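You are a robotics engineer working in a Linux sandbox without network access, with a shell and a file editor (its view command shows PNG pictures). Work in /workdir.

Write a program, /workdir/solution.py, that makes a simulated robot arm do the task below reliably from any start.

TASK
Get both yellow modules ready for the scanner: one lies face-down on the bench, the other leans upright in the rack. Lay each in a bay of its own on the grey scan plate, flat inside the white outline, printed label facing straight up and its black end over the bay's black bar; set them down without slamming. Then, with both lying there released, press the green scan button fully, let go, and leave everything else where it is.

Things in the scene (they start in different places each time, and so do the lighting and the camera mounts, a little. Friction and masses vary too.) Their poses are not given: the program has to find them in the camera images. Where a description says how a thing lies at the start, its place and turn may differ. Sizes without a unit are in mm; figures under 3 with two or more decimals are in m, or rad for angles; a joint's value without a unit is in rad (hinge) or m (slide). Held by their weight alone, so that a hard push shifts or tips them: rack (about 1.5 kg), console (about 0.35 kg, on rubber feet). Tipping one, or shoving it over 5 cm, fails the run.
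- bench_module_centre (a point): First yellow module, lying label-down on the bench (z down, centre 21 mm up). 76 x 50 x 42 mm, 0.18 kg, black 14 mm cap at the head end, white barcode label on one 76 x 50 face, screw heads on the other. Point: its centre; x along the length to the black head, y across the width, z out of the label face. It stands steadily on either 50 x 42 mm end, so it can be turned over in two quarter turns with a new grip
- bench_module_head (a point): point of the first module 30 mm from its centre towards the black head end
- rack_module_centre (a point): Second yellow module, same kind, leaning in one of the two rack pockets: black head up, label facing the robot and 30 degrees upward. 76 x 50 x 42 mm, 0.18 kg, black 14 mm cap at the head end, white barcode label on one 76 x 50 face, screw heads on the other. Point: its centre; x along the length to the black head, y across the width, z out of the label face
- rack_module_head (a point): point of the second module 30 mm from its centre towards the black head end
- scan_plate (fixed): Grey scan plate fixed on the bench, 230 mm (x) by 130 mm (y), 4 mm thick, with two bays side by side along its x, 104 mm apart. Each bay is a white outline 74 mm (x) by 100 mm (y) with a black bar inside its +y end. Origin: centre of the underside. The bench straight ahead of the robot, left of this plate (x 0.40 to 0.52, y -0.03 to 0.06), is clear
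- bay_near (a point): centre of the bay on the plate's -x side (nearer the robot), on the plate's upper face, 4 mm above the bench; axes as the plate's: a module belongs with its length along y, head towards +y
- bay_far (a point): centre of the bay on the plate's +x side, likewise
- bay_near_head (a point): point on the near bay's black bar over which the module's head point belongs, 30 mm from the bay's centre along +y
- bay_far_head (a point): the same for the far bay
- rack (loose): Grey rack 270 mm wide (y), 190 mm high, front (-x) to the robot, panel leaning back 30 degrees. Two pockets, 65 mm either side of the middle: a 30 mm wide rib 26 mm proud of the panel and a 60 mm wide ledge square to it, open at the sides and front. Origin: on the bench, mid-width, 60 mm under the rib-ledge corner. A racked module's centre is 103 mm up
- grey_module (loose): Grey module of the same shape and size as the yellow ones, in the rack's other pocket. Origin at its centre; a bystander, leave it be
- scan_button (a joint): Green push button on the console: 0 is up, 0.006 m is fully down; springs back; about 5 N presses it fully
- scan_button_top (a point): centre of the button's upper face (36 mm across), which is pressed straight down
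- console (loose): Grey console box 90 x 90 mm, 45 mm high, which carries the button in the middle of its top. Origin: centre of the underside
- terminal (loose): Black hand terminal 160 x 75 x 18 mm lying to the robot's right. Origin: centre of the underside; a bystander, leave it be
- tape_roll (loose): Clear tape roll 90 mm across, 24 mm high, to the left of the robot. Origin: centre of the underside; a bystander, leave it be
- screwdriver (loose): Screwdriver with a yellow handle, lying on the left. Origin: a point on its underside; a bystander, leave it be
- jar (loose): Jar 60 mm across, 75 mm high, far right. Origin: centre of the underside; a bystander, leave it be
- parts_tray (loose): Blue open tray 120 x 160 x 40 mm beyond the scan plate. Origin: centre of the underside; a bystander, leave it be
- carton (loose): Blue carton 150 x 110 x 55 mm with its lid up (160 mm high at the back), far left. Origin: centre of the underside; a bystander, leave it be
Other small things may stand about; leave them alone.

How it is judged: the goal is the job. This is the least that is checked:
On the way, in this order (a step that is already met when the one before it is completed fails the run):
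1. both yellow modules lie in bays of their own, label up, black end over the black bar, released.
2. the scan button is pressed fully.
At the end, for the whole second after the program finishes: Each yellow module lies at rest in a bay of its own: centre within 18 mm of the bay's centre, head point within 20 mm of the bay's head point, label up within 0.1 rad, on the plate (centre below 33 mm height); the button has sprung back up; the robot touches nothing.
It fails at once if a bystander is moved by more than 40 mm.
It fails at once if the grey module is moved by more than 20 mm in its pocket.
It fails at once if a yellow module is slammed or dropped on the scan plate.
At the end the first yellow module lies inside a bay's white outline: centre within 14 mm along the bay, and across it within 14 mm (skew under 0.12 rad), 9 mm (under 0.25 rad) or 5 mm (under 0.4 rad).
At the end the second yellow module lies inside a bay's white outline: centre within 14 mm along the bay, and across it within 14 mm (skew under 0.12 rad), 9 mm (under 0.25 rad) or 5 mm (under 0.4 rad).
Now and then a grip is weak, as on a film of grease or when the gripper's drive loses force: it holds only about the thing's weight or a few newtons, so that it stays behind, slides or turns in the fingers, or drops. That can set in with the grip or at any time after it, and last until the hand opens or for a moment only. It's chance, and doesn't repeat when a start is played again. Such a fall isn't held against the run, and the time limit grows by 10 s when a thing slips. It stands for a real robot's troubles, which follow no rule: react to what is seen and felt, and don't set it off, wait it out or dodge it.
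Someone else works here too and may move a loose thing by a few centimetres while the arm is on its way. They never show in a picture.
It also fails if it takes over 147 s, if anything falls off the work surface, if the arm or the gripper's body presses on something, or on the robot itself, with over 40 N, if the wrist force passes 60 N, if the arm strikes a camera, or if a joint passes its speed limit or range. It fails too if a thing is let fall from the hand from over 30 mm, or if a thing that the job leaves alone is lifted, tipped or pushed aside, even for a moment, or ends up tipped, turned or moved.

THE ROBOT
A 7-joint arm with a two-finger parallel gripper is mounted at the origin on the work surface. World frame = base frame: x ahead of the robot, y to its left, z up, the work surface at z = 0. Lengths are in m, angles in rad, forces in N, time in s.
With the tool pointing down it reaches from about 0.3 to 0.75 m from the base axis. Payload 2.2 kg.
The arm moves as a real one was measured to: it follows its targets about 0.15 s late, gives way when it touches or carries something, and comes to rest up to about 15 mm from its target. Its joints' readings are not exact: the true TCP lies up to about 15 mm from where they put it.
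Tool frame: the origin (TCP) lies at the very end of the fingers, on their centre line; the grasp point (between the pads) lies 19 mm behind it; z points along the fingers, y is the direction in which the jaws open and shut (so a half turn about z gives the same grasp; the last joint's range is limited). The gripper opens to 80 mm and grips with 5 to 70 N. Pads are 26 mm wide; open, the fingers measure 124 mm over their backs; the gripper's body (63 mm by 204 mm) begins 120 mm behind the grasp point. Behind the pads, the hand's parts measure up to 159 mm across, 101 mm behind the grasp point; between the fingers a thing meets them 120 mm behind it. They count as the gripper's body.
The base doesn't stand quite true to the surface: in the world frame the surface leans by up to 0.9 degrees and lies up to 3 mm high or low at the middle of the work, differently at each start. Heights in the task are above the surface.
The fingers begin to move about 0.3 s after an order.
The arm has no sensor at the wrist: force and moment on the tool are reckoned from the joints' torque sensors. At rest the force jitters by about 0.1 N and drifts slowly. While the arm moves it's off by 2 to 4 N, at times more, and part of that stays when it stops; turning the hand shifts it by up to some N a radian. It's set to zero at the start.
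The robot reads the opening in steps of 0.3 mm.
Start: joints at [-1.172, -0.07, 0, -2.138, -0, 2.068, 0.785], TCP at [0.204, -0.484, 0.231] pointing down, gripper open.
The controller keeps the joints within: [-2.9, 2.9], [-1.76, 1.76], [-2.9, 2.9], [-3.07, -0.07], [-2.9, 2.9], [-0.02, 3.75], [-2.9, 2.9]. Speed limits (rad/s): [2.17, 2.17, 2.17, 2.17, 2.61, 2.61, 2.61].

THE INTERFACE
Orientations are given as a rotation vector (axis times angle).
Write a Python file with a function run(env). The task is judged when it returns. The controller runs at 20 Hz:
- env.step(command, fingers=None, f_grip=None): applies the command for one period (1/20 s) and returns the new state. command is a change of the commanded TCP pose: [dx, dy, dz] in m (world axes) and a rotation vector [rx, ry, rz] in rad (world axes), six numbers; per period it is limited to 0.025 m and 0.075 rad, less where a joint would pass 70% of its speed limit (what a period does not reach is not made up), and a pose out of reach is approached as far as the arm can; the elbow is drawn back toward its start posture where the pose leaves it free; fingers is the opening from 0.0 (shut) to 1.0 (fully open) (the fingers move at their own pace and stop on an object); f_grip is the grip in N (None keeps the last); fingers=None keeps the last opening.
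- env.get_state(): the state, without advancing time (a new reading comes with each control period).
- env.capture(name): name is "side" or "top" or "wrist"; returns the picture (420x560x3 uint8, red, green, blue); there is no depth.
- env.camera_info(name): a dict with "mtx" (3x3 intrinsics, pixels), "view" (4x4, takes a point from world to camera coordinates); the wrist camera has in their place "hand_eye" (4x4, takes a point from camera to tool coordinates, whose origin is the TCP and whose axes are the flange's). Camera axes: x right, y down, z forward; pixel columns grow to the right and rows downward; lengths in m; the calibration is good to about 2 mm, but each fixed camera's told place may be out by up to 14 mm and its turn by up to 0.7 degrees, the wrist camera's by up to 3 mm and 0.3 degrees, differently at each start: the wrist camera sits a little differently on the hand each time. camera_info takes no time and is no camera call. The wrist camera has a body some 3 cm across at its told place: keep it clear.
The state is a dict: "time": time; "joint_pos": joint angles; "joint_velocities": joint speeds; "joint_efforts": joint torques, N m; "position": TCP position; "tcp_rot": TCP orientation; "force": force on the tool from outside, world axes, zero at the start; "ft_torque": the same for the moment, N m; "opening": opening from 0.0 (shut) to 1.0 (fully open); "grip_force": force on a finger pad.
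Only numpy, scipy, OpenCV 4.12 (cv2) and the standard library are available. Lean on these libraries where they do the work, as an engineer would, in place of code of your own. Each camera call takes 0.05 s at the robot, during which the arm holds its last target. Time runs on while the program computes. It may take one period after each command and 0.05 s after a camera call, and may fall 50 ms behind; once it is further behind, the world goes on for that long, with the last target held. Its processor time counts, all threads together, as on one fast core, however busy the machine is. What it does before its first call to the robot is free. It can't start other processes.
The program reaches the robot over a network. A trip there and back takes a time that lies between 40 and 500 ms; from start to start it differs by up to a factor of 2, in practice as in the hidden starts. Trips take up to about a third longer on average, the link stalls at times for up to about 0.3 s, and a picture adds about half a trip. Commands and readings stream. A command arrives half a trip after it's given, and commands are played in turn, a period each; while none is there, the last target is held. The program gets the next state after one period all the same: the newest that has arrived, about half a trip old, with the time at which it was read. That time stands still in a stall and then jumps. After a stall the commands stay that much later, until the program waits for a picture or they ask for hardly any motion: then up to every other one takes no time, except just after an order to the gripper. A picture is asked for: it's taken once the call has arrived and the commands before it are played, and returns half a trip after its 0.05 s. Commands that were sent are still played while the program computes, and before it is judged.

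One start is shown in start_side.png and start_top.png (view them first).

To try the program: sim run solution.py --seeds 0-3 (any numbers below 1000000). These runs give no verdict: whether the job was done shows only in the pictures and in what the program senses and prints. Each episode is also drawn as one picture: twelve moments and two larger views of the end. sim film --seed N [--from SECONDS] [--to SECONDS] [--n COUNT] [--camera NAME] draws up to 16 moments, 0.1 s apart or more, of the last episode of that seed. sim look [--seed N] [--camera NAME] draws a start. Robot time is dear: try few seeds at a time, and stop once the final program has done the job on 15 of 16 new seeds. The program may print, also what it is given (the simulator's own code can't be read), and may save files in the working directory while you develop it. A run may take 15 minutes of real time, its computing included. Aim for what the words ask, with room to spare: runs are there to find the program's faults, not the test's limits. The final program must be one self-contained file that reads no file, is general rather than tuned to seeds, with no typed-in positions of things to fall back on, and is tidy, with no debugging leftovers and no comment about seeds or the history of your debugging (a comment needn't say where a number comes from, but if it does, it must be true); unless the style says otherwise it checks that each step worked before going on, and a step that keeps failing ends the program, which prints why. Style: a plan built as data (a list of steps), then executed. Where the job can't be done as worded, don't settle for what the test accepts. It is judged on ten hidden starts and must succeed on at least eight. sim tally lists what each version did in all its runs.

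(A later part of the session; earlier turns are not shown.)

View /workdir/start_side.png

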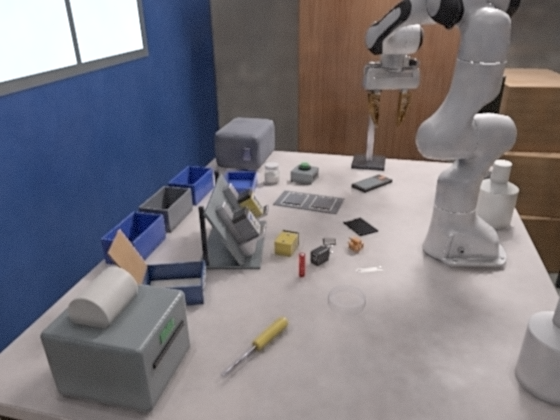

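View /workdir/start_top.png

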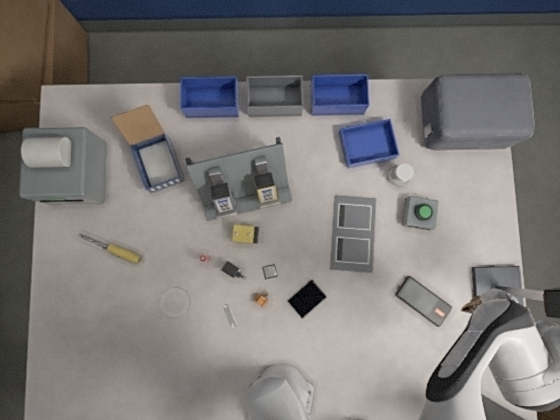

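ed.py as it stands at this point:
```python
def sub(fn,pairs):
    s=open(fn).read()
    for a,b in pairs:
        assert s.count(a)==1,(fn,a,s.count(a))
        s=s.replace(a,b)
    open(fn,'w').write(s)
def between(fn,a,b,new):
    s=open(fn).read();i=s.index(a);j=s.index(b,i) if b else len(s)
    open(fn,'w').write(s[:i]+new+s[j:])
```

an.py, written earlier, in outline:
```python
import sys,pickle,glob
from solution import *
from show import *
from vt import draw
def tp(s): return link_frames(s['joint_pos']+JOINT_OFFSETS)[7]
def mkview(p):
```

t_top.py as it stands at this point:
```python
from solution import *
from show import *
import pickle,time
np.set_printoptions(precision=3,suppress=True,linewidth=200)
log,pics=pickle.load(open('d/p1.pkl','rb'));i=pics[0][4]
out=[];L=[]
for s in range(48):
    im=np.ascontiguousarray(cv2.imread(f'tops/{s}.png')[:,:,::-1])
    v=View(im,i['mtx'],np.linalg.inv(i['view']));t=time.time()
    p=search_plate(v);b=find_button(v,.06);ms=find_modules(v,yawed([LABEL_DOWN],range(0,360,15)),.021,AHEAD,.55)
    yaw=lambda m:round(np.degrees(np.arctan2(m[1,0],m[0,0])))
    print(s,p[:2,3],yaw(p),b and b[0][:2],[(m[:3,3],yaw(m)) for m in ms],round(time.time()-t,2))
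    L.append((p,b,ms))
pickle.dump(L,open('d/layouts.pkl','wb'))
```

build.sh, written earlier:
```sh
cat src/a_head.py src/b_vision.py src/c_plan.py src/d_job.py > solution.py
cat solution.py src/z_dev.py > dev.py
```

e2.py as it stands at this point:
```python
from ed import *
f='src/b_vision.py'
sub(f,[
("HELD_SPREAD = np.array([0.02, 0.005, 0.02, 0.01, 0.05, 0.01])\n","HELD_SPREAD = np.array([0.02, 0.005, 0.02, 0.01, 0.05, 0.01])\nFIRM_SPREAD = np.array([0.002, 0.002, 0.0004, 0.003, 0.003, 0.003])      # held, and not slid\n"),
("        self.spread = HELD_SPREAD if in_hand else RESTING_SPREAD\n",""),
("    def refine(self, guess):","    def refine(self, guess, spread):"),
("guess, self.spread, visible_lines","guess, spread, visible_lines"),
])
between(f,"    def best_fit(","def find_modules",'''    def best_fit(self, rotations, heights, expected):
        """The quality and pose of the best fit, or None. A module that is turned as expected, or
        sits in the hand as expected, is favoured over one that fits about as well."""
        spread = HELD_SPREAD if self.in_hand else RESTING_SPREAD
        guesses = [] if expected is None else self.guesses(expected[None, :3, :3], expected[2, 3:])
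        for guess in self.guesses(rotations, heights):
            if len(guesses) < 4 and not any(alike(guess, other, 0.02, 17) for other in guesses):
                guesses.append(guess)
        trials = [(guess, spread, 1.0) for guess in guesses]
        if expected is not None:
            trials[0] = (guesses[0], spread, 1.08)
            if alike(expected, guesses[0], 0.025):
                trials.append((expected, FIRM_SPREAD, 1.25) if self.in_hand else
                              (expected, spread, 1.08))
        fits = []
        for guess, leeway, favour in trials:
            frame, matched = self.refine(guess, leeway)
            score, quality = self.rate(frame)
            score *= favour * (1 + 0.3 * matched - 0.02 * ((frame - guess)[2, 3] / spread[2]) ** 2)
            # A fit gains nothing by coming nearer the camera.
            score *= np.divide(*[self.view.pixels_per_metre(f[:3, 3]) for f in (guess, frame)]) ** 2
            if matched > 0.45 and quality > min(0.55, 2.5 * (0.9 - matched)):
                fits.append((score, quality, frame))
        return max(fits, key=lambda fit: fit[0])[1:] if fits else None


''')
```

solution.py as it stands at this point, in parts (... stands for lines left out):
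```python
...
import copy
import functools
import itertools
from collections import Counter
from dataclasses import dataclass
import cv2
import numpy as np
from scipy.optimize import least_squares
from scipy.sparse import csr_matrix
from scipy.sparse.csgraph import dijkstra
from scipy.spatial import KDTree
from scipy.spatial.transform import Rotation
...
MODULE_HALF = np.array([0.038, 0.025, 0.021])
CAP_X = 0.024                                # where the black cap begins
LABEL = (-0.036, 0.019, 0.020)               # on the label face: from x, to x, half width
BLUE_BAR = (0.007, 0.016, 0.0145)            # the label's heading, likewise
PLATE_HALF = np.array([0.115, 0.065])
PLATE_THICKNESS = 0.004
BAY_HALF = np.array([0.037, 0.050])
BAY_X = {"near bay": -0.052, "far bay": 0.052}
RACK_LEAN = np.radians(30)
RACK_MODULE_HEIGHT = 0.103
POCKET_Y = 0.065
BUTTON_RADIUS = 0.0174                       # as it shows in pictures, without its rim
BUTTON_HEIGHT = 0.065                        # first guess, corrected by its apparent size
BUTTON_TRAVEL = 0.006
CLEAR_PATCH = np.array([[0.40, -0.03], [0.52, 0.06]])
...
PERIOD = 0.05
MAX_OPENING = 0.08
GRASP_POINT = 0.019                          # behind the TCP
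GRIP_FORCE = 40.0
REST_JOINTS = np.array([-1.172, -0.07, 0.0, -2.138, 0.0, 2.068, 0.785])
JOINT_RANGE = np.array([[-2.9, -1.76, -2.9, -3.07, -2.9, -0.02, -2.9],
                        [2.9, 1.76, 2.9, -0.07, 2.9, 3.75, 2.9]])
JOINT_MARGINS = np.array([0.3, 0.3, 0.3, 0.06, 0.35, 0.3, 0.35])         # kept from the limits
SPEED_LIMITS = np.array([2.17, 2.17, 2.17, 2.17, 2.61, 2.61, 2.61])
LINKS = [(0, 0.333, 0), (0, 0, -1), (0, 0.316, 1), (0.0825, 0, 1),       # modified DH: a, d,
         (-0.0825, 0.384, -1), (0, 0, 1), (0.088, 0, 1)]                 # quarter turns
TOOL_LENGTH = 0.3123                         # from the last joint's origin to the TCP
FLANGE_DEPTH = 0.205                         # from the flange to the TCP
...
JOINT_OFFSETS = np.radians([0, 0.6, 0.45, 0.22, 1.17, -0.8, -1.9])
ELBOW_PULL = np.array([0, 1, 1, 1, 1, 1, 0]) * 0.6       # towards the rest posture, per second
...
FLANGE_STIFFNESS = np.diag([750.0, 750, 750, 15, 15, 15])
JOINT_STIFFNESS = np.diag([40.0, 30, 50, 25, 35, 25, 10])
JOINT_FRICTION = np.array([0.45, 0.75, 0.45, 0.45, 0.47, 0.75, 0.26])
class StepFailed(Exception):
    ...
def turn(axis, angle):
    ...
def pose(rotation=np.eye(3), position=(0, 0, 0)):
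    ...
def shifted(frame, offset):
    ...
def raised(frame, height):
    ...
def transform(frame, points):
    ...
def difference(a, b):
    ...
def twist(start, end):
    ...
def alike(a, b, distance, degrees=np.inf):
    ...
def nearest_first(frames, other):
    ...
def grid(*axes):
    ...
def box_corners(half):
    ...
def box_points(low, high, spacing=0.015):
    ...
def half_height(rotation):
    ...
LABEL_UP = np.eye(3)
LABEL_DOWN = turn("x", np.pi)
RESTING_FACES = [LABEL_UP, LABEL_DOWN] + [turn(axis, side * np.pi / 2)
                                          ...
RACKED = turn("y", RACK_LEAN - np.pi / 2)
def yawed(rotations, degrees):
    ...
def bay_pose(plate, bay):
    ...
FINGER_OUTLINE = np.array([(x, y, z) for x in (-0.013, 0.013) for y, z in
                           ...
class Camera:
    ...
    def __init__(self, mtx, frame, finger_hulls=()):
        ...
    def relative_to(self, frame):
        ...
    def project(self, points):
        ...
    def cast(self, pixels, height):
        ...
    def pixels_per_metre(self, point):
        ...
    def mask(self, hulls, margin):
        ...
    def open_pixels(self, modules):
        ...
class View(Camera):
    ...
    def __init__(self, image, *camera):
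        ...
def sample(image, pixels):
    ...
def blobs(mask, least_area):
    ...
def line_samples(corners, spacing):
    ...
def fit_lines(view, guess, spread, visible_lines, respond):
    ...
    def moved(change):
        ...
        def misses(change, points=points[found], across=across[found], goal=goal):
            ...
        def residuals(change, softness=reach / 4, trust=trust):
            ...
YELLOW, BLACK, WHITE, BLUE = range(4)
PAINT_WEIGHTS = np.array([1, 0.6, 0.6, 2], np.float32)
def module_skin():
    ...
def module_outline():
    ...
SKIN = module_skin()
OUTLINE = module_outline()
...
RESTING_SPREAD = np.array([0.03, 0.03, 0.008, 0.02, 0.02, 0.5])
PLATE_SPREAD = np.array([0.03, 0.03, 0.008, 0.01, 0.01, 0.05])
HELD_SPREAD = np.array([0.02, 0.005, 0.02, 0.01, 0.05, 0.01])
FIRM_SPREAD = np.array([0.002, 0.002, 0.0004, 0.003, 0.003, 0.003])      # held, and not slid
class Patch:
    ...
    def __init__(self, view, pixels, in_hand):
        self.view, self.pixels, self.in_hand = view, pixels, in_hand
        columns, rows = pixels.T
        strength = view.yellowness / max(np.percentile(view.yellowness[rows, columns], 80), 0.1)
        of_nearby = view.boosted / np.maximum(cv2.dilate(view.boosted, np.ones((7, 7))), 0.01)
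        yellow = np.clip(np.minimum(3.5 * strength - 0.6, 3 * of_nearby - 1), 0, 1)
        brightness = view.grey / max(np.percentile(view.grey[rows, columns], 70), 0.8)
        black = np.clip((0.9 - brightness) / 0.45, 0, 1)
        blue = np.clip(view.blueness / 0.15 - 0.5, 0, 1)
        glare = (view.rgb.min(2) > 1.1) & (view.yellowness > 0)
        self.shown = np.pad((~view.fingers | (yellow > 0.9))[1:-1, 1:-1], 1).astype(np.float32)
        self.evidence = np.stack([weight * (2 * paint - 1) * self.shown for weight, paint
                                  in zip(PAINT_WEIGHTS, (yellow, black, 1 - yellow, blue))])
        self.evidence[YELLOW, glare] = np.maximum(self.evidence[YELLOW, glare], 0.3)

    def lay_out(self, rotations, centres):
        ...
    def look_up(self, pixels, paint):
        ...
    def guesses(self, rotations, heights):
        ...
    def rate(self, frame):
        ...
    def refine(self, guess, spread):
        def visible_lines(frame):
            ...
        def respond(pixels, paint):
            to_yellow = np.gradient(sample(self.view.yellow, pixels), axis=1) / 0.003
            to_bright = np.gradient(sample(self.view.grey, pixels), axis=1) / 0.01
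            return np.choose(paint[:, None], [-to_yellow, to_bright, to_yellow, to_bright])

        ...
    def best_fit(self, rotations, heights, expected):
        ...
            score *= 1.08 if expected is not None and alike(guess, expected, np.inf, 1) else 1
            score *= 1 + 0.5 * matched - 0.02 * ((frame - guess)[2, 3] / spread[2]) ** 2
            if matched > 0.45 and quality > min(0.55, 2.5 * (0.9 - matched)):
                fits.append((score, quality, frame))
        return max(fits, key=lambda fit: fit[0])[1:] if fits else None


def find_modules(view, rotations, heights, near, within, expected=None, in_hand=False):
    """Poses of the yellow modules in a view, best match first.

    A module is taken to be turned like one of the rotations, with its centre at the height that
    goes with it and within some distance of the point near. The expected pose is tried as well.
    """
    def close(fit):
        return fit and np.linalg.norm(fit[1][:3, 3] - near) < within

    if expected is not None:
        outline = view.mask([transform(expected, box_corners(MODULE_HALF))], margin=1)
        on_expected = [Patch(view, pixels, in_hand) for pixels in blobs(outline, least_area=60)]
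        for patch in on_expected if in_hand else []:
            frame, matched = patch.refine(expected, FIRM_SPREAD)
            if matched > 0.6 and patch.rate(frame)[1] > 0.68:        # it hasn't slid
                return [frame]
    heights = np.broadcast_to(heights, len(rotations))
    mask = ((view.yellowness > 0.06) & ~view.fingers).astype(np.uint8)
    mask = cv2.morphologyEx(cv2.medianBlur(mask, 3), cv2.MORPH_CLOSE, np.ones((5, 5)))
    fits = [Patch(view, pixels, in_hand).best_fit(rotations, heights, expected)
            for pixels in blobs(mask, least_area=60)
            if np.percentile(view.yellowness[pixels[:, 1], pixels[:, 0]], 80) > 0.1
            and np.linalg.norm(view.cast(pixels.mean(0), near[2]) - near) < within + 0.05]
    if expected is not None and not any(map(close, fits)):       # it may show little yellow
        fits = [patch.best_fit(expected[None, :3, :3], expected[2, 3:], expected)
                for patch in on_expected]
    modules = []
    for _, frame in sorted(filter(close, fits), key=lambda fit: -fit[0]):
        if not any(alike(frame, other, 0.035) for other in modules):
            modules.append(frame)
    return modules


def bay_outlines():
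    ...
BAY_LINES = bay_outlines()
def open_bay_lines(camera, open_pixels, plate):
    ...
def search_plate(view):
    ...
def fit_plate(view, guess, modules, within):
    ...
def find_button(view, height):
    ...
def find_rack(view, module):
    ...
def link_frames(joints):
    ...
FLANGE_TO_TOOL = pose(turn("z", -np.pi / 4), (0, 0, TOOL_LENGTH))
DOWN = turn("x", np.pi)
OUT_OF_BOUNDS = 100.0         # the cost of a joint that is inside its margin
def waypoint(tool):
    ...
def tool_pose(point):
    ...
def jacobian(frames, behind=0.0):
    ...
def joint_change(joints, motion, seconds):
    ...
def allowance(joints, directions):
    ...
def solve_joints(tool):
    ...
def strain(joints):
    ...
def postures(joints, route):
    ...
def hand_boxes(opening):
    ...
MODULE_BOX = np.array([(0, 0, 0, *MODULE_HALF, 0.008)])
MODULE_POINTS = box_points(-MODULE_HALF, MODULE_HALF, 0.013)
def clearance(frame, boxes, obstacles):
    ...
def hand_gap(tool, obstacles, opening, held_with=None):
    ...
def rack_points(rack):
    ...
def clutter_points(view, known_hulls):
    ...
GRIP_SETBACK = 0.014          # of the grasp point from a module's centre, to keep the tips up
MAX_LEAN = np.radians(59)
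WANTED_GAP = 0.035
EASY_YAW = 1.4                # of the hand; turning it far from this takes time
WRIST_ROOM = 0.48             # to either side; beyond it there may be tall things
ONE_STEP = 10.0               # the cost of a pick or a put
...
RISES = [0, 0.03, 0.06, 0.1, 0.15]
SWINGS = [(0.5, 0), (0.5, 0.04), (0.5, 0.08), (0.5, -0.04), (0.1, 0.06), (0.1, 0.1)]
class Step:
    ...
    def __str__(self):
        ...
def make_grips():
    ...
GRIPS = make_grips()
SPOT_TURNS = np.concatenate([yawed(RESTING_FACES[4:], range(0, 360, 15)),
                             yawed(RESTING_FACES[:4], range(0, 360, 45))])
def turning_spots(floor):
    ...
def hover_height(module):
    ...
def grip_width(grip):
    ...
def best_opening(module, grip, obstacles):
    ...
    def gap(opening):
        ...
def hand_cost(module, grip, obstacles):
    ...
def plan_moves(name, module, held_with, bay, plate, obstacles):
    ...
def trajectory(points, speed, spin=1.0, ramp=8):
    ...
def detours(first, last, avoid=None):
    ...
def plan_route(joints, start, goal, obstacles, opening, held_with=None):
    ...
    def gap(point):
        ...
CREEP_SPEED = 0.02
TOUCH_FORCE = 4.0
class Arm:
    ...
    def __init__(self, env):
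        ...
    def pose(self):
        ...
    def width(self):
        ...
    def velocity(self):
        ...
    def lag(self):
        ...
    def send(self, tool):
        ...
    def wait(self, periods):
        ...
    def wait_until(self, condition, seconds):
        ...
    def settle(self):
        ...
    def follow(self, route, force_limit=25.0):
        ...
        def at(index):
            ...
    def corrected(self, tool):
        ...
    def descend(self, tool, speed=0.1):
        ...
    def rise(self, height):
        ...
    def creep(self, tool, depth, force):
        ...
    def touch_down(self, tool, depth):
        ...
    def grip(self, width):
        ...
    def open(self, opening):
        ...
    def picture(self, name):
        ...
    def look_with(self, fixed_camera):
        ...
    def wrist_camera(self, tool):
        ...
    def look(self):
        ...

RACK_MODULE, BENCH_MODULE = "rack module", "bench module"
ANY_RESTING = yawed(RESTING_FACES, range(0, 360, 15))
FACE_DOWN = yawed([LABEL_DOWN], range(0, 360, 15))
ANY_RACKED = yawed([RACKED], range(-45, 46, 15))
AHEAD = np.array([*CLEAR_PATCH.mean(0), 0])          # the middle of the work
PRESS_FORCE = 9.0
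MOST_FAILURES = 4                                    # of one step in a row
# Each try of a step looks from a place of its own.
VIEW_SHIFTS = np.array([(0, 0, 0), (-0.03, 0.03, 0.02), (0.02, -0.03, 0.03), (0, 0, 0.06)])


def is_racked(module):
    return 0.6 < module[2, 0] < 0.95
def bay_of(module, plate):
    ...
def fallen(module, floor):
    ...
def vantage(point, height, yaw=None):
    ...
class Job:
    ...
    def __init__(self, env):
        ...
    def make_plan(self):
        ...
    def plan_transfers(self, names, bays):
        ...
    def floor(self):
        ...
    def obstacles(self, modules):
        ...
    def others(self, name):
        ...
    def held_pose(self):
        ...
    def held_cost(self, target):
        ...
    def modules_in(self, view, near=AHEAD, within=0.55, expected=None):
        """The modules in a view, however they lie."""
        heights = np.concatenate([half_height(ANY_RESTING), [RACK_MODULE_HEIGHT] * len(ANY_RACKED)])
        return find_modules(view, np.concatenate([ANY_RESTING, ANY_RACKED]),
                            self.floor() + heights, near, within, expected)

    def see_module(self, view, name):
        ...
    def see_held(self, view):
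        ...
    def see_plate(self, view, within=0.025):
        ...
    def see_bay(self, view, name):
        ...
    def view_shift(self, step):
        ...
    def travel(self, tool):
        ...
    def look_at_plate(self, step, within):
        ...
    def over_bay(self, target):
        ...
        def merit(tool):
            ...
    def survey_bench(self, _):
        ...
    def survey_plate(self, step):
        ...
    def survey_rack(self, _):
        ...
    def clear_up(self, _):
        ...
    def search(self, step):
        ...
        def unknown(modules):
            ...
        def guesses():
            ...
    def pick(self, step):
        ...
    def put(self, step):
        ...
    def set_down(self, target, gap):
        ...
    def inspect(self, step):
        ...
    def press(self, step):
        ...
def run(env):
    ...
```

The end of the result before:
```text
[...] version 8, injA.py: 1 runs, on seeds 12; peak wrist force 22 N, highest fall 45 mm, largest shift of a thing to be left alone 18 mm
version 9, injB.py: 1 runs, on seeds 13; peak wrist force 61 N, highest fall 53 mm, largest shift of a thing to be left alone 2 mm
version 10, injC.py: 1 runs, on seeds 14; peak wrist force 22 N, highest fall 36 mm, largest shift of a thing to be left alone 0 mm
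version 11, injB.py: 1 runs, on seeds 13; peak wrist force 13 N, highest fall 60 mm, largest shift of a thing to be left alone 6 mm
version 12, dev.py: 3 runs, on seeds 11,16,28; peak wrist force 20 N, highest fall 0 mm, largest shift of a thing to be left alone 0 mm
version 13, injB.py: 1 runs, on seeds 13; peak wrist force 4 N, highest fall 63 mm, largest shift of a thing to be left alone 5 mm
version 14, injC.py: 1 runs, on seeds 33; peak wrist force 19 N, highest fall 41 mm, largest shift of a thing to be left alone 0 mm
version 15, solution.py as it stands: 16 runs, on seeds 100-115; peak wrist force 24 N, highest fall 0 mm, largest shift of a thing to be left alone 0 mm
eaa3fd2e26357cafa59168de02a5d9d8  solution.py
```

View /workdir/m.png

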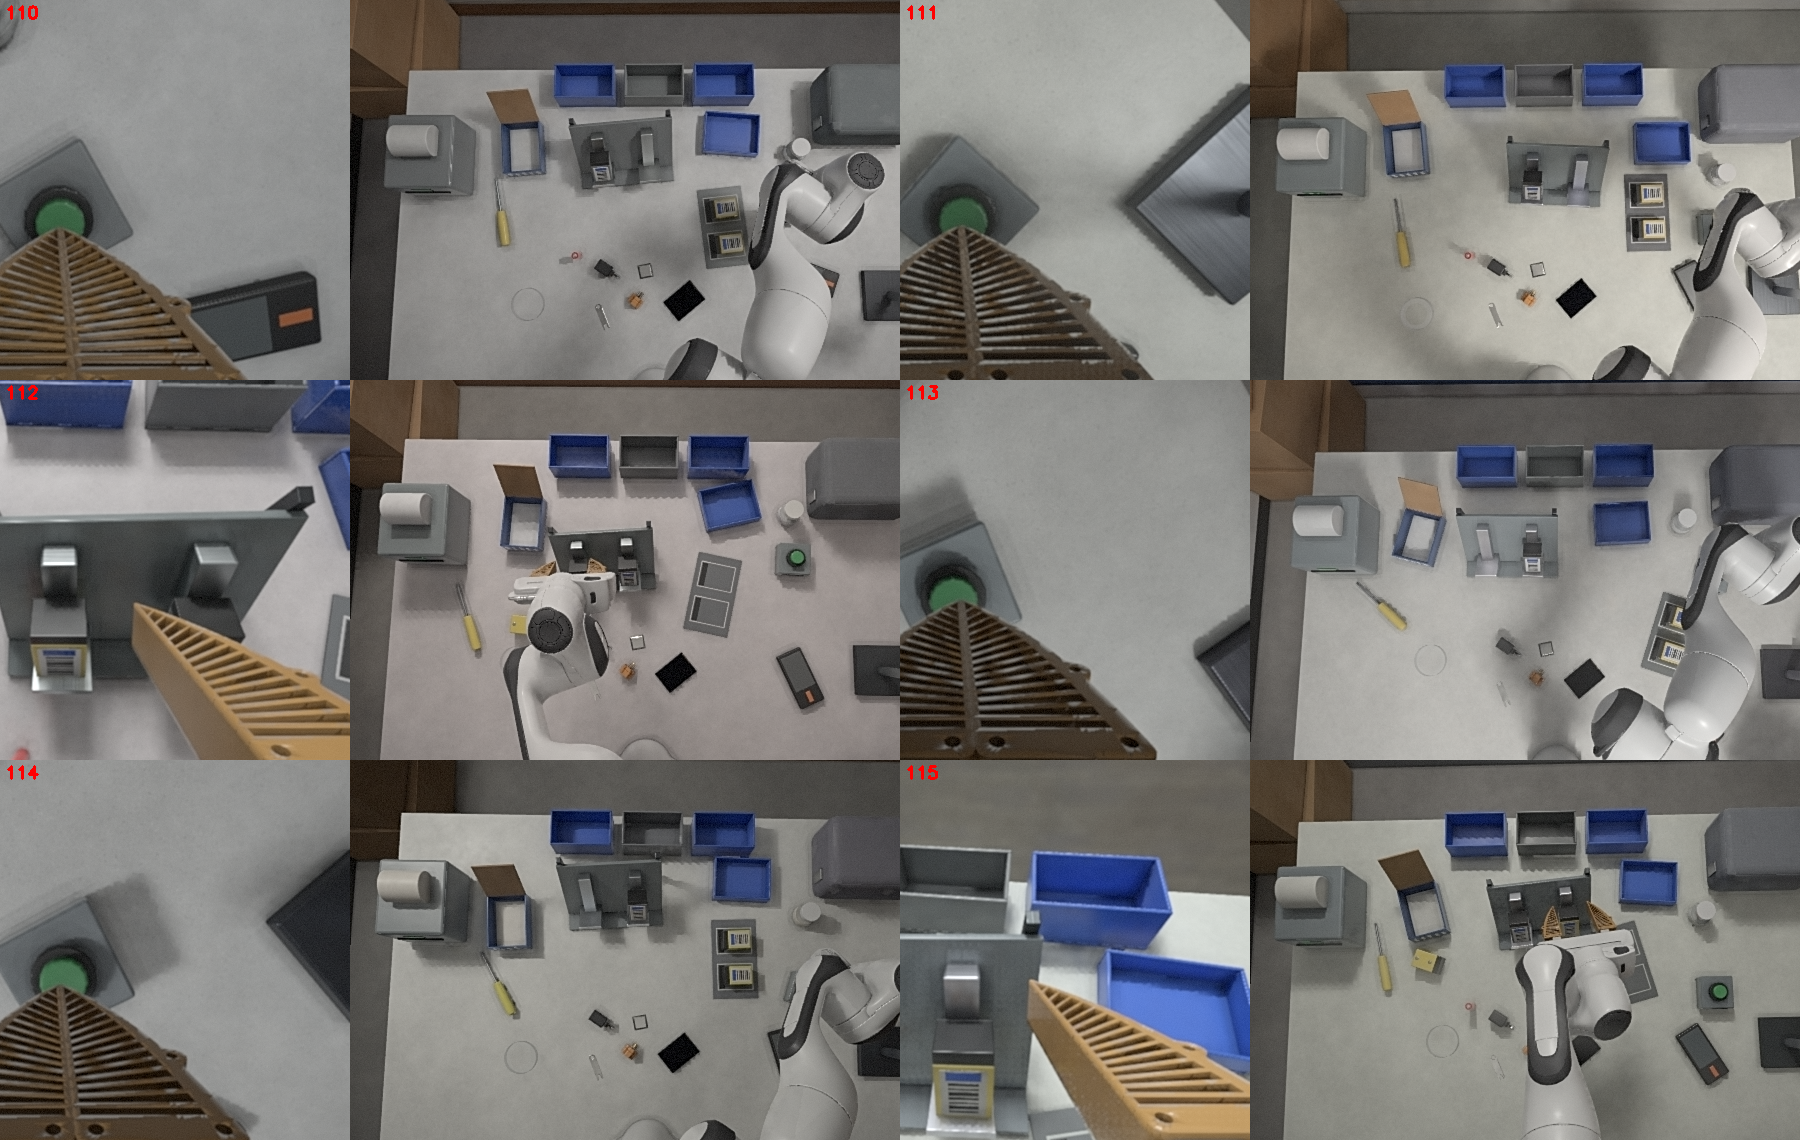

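```bash
cd /workdir && mv d/r_* old/; sed 's/^MOST_FAILURES = 4 /MOST_FAILURES = 2 /' dev.py > dev2.py; sim run dev2.py --seeds 112,115 | grep "pkl\|seed"; for f in d/r_*; do python3 an.py $f 5 30 2>/dev/null | cut -c1-180; cp m.png m_$(basename $f .pkl).png; done; python3 -c "
import cv2,glob,numpy as np
cv2.imwrite('m.png',np.vstack([cv2.imread(f)[:760] for f in sorted(glob.glob('m_r_*.png'))]))"; rm m_r_*
```

View /workdir/m.png

```text
seed 112: ran (23.01 s, 2.98 s of it while the program computed)
    /workdir/d/r_226493659.pkl lag 15
seed 115: ran (18.97 s, 2.02 s of it while the program computed)
    /workdir/d/r_226488204.pkl lag 12
seed 112 drawn, picture: /workdir/pics/film_44_112.png
seed 115 drawn, picture: /workdir/pics/film_44_115.png
5.8 wrist tool [458.6  42.5 278.5   2.6 -21.3  -0. ] op 79.8 F 0
      mod 7  0.15s ['[617.3 -51.1  96.8] [-59.5  -0.3   6. ]'] 
      mod 24  0.09s ['[520.3 351.7  15.8] [179.6  -0.3  71.1]'] exp [524.  343.4  23.1] [179.8  -0.   69.7]
8.3 wrist tool [621.5 -50.9 171.2   4.6 -15.8   5.5] op 79.8 F 0
      mod 151  0.13s [] exp [617.3 -51.1  96.8] [-59.5  -0.3   6. ]
10.7 wrist tool [586.5 -47.9 229.3   2.7  -1.9  -4.4] op 79.8 F 0
      mod 151  0.20s ['[516.4 353.1  11.6] [179.7   0.   72.1]'] 
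      mod 151  0.13s [] exp [617.3 -51.1  96.8] [-59.5  -0.3   6. ]
11.5 top tool [586.4 -47.9 229.2   2.7  -1.9  -4.4] op 79.8 F 0
      mod 151  0.23s ['[507.6 340.5  22.9] [179.9  -0.   69.4]'] 
12.4 side tool [586.4 -47.9 229.2   2.7  -1.9  -4.4] op 79.8 F 0
      mod 151  0.34s ['[524.1 322.3   9.8] [179.4  -0.   73.4]'] 
14.5 wrist tool [ 487.7 -162.3  228.9    1.8   -1.8  -17.6] op 79.8 F 0
      mod 151  0.13s ['[614.4 -51.8  97.1] [-59.7  -0.7   6.2]'] 
16.8 wrist tool [615.5 -52.7 193.4   3.7 -15.8   6.2] op 79.8 F 0
      mod 151  0.12s [] exp [614.4 -51.8  97.1] [-59.7  -0.7   6.2]
17.5 top tool [615.5 -52.7 193.4   3.7 -15.8   6.3] op 79.8 F 0
5.7 wrist tool [458.7  43.1 280.9   3.  -20.7   0.1] op 79.8 F 0
      mod 7  0.09s ['[525.5 183.9 107.5] [-60.4  -1.3   5.5]'] 
      mod 24  0.09s ['[386.5 344.   22.5] [-179.9    0.2   89.5]'] exp [389.4 346.5  22.9] [180.   -0.1  84.7]
8.5 wrist tool [528.3 182.3 183.5   4.9 -25.7   5.9] op 79.8 F 0
      mod 151  0.11s [] exp [525.5 183.9 107.5] [-60.4  -1.3   5.5]
11.2 wrist tool [498.1 171.  230.5   2.7  -0.3  18.3] op 79.8 F 0
      mod 151  0.31s ['[389.  346.7  17.9] [-179.5    0.2   85.6]'] 
      mod 151  0.13s [] exp [525.5 183.9 107.5] [-60.4  -1.3   5.5]
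12.3 top tool [498.1 171.1 230.5   2.7  -0.3  18.3] op 79.8 F 0
      mod 151  0.13s [] 
13.3 side tool [498.1 171.1 230.5   2.7  -0.3  18.3] op 79.8 F 0
      mod 151  0.34s ['[529.9 155.  106.7] [-60.3   0.   22. ]', '[383.  319.4  16.2] [179.5  -0.1  82.7]'] 
15.3 wrist tool [504.4 145.4 229.7   2.9  -0.2  15.3] op 79.8 F 0
      mod 151  0.31s ['[388.5 346.5  16.1] [-179.8    0.4   85.2]'] 
      mod 151  0.14s [] exp [529.9 155.  106.7] [-60.3   0.   22. ]
17.7 wrist tool [390.2  57.1 233.8   2.9   0.2   8. ] op 79.8 F 0
      mod 151  0.21s ['[387.3 348.7  11. ] [179.9  -0.3  85.4]', '[526.  180.7 105.2] [-60.7  -1.    4. ]'] 
20.6 wrist tool [526.9 180.7 201.2   4.5 -25.7   4.3] op 79.8 F 0
      mod 151  0.10s [] exp [526.  180.7 105.2] [-60.7  -1.    4. ]
21.5 top tool [526.9 180.7 201.2   4.5 -25.7   4.3] op 79.8 F 0
```

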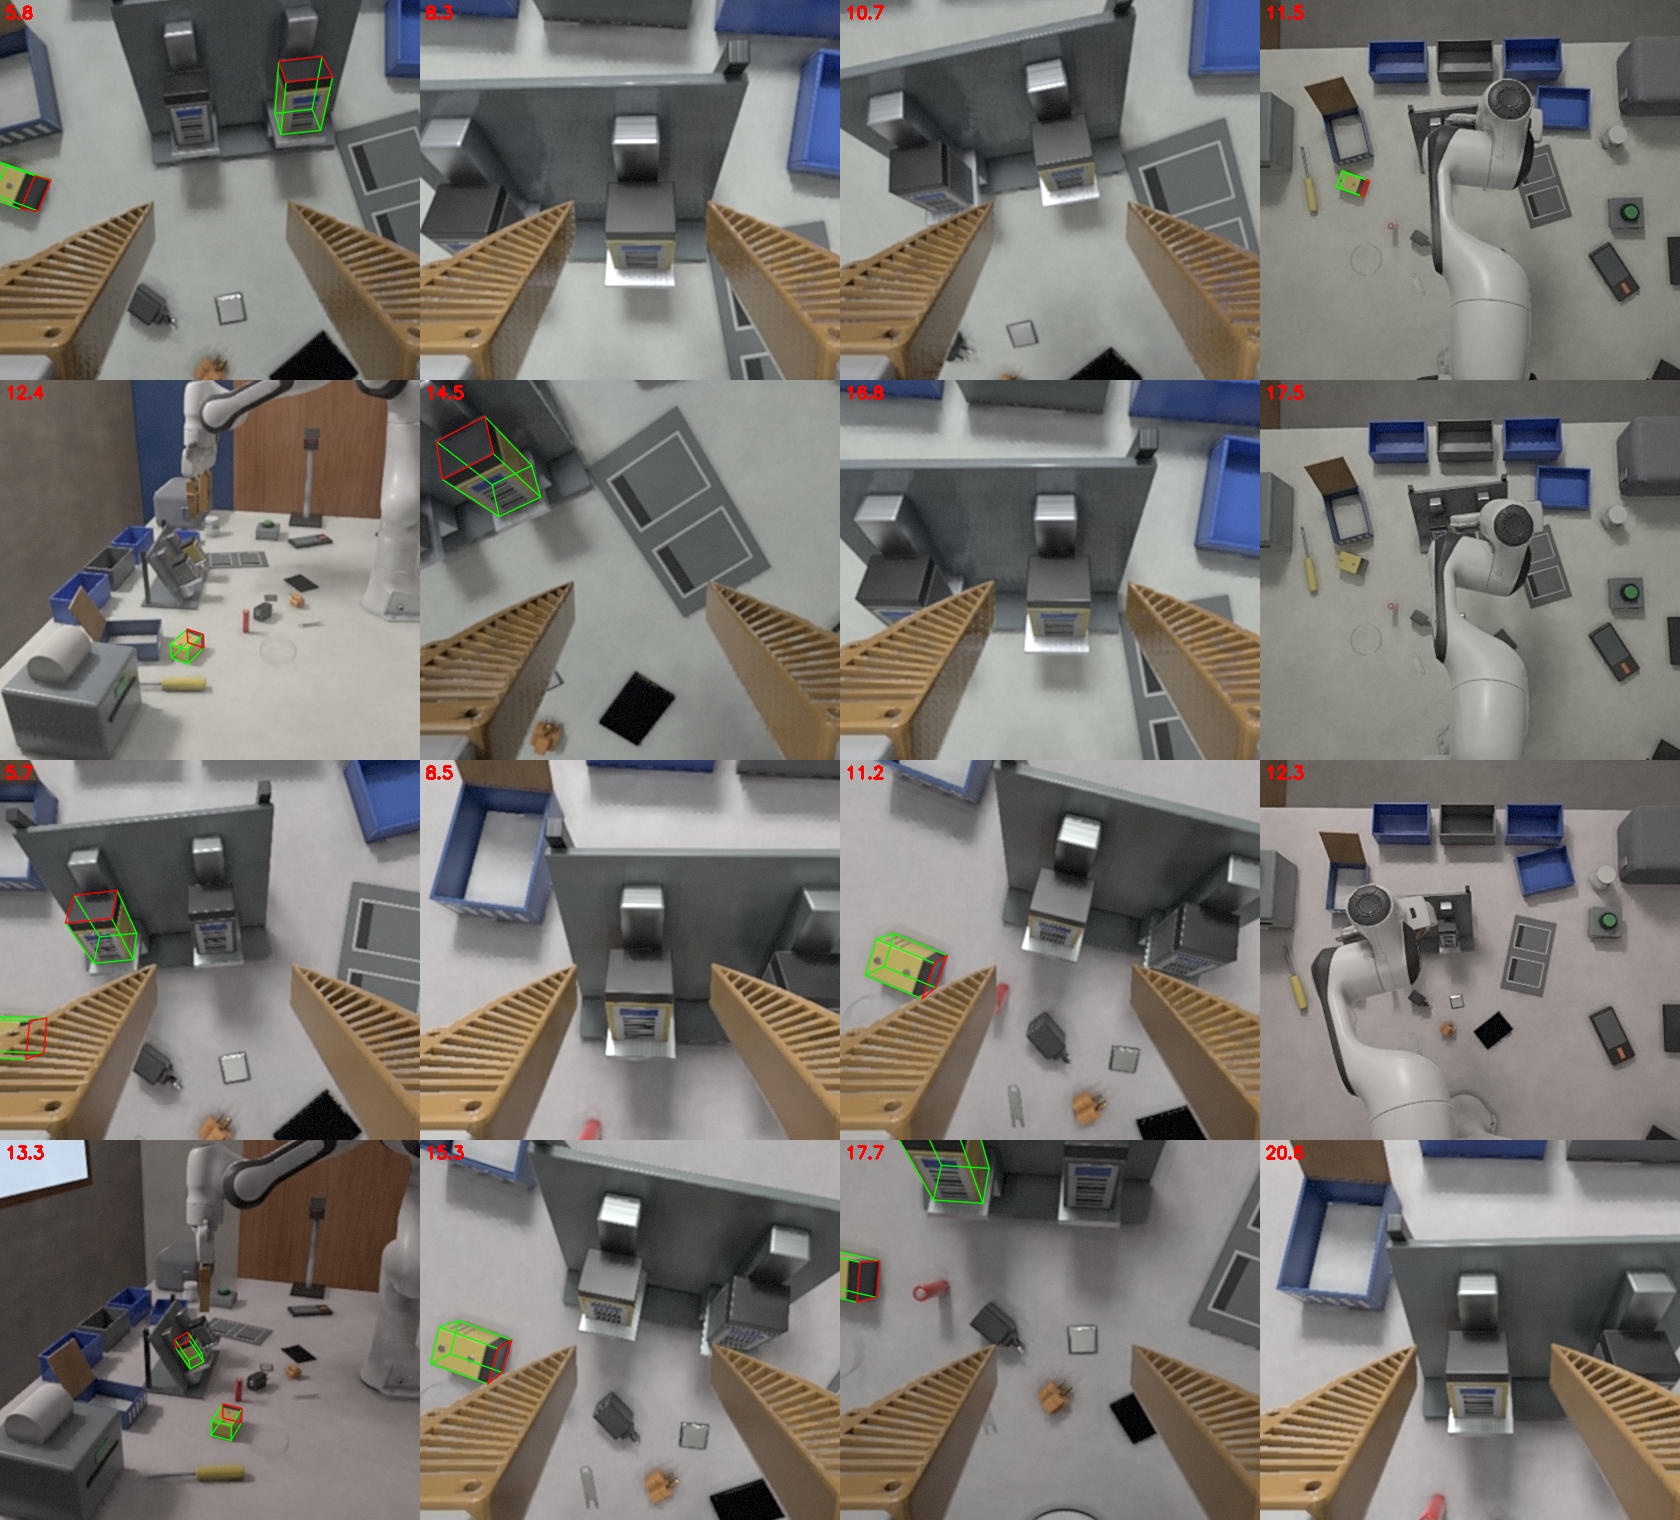

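```bash
cd /workdir && export OMP_NUM_THREADS=1 OPENBLAS_NUM_THREADS=1; cp solution.py sol_old.py; cat > e8.py <<'E'
from ed import *
sub('src/b_vision.py',[
("""        black = np.clip((0.9 - brightness) / 0.45, 0, 1)
        blue = np.clip(view.blueness / 0.15 - 0.5, 0, 1)
""","""        blue = np.clip(view.blueness / 0.15 - 0.5, 0, 1)
        # Where it mirrors a lamp, the black cap looks grey and the yellow nearly white.
        black = np.clip((0.9 - brightness) / 0.45, 0.4 * (1 - np.maximum(yellow, blue)), 1)
"""),
("""            return np.choose(paint[:, None], [-to_yellow, to_bright, to_yellow, to_bright])
""","""            off_cap = np.maximum(to_bright, -0.5 * to_bright)        # it may shine
            return np.choose(paint[:, None], [-to_yellow, off_cap, to_yellow, to_bright])
"""),
])
E
python3 e8.py; sh build.sh; cat > diffv.py <<'E'
# old vs new vision on every logged picture
from an import *
import sol_old as O,solution as N,warnings;warnings.simplefilter('ignore')
from multiprocessing import Pool
def job(fn):
  out=[];n_=0
  log,pics,marks=pickle.load(open(fn,'rb'))
  for p in pics:
    v=mkview(p)
    for name,cam,a,k,r,dt in p[4]:
        if name!='find_modules':continue
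        v.frame=cam;k={x:y for x,y in k.items() if x in('expected','in_hand')}
        if len(a)>4 and np.ndim(a[4])==1: continue
        o,n=O.find_modules(v,*a,**k),N.find_modules(v,*a,**k);n_+=1
        if len(o)!=len(n) or any(not any(alike(x,y,.003,3) for y in n) for x in o):
            e=a[4] if len(a)>4 else None
            out.append('%s %.1f %s old %s new %s exp %s'%(fn,p[2]['time'],p[0],[fmt(x) for x in o],[fmt(x) for x in n],None if e is None else fmt(e)))
  return out,n_
if __name__=='__main__':
  R=Pool(4).map(job,sorted(glob.glob('old/r_*')+glob.glob('d/r_*')))
  for o,_ in R:
    for s in o:print(s)
  print(sum(n for _,n in R))
E
python3 diffv.py; python3 t_top.py > t_new.txt; awk -F'array' '{print NF}' t_new.txt | sort | uniq -c; grep -o '), *-\?[0-9]*)' t_new.txt | tr -d '(),' | sort -n | sed -n '1p;$p'
```

```text
d/r_226488204.pkl 8.3 wrist old [] new ['[613.3 -51.   96.6] [-60.    0.3   7.2]'] exp [617.3 -51.1  96.8] [-59.5  -0.3   6. ]
d/r_226488204.pkl 16.8 wrist old [] new ['[612.3 -51.9  92.7] [-59.4  -0.5   6. ]'] exp [614.4 -51.8  97.1] [-59.7  -0.7   6.2]
d/r_226493659.pkl 5.7 wrist old ['[525.5 183.9 107.5] [-60.4  -1.3   5.5]'] new ['[525.  185.1 104.1] [-60.1  -1.1   6.8]'] exp None
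d/r_226493659.pkl 8.5 wrist old [] new ['[525.6 182.3 101.8] [-59.8  -1.5   3.5]'] exp [525.5 183.9 107.5] [-60.4  -1.3   5.5]
d/r_226493659.pkl 13.3 side old ['[529.9 155.  106.7] [-60.3   0.   22. ]', '[383.  319.4  16.2] [179.5  -0.1  82.7]'] new ['[383.  319.4  16.2] [179.5  -0.1  82.7]', '[519.7 162.1 109.2] [-60.    0.3   5.3]'] exp None
d/r_226493659.pkl 15.3 wrist old ['[388.5 346.5  16.1] [-179.8    0.4   85.2]'] new ['[388.5 346.5  16.1] [-179.8    0.4   85.2]', '[524.8 183.5  95.9] [-59.4  -0.2   5.5]'] exp None
d/r_226493659.pkl 15.3 wrist old [] new ['[524.8 183.5  95.9] [-59.4  -0.2   5.5]'] exp [529.9 155.  106.7] [-60.3   0.   22. ]
d/r_226493659.pkl 20.6 wrist old [] new ['[525.2 183.4 101.3] [-60.1  -1.3   4.4]'] exp [526.  180.7 105.2] [-60.7  -1.    4. ]
old/r_222949816.pkl 56.8 wrist old ['[422.1  24.6  36.6] [91.6  0.3 77.7]'] new ['[419.7  21.1  27.5] [178.4   0.1  77.8]'] exp None
old/r_223984234.pkl 5.1 wrist old ['[535.5 -60.5 103.4] [-59.5  -1.1 -10.9]'] new ['[535.8 -59.  108.7] [-60.1  -0.8  -9.1]'] exp None
old/r_224984026.pkl 0.4 top old ['[414.3 393.4  22.9] [-180.     0.2   71.6]'] new ['[414.3 393.4  22.9] [-180.     0.2   71.6]', '[568.9 253.9  24.3] [179.7  -0.2 -94.8]'] exp None
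old/r_224984026.pkl 5.7 wrist old ['[573.9 228.7 101.7] [-60.3   0.2  -6.8]'] new ['[573.9 228.7 101.6] [-60.3   0.1  -6.9]', '[414.3 371.2 107.9] [-60.9  -0.6   8.2]'] exp None
old/r_225097286.pkl 6.0 wrist old ['[667.8  52.9 105.4] [-58.8  -0.1   1.6]'] new ['[666.9  53.  109.2] [-60.1   0.1   2. ]'] exp None
old/r_225446118.pkl 0.4 top old ['[414.3 393.4  22.9] [-180.     0.2   71.6]'] new ['[414.3 393.4  22.9] [-180.     0.2   71.6]', '[568.9 253.9  24.3] [179.7  -0.2 -94.8]'] exp None
old/r_225446118.pkl 5.7 wrist old ['[573.  227.5 103.2] [-59.8  -0.5  -6.5]'] new ['[572.9 227.4 103.3] [-59.7  -0.5  -6.4]', '[413.8 374.1 104.3] [-60.8  -0.6   8.2]'] exp None
old/r_225446118.pkl 73.5 wrist old ['[570.  144.2  20.6] [-10.9 -88.7  56.1]', '[671.  -86.9  28.1] [ 0.2  0.3 98.2]', '[378.6 486.8  39.2] [ 89.7   0.1 125.6]'] new ['[570.6 143.6  21.5] [-18.9 -89.   50.5]', '[671. -87.  28.] [ 0.2  0.3 98.2]'] exp None
old/r_225446118.pkl 78.3 wrist old ['[575.8 146.2  22.4] [-28.3  89.9  92.4]', '[671.4 -85.8  29.7] [ 0.1 -0.1 98.2]'] new ['[575.2 144.1  25. ] [-51.5  89.9 117. ]', '[671.2 -85.6  30.2] [ 0.1  0.3 98.3]'] exp None
old/r_225555621.pkl 52.5 wrist old ['[420.8  27.3  34.1] [89.7  2.  59.3]'] new ['[422.8  26.5  36.7] [89.6  0.1 59.8]'] exp [424.2  27.9  38. ] [89.7 -0.6 59.7]
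old/r_225821897.pkl 0.4 top old ['[414.3 393.4  22.9] [-180.     0.2   71.6]'] new ['[414.3 393.4  22.9] [-180.     0.2   71.6]', '[568.9 253.9  24.3] [179.7  -0.2 -94.8]'] exp None
old/r_225821897.pkl 5.7 wrist old ['[573.6 228.  102.3] [-60.1  -0.4  -6.8]'] new ['[573.5 228.  102.4] [-60.   -0.2  -6.7]', '[414.  373.1 105.4] [-60.8  -0.6   8.1]'] exp None
old/r_225821897.pkl 35.0 wrist old ['[386.  359.3  20.9] [179.5   0.   71.4]', '[569.7 147.1  15.5] [-179.9    0.  -115.9]'] new ['[386.  359.3  20.9] [179.5   0.   71.4]', '[569.7 147.1  15.5] [-179.9    0.  -115.9]', '[383.4 501.2  30.3] [ 98.9 -89.8 133.5]'] exp None
old/r_225821897.pkl 40.2 wrist old ['[389.9 355.2  27.9] [ 91.4  89.3 161.6]', '[564.  150.1  12.1] [-180.   -0. -100.]', '[376.7 487.   38.2] [ 89.8   0.1 126.5]'] new ['[389.9 355.2  27.9] [ 91.4  89.3 161.6]', '[376.7 487.   38.2] [ 89.8   0.1 126.5]'] exp None
old/r_225937853.pkl 73.2 wrist old ['[ 539.  -214.9   25.1] [-0.  -1.5 86.2]', '[ 431.4 -221.6   28.7] [  0.    0.5 123. ]'] new ['[ 538.9 -215.    25. ] [-0.1 -1.3 86.5]', '[ 431.5 -222.6   25.7] [  0.1   0.6 122.5]'] exp None
545
     47 2
      1 3
 -140
 85
```

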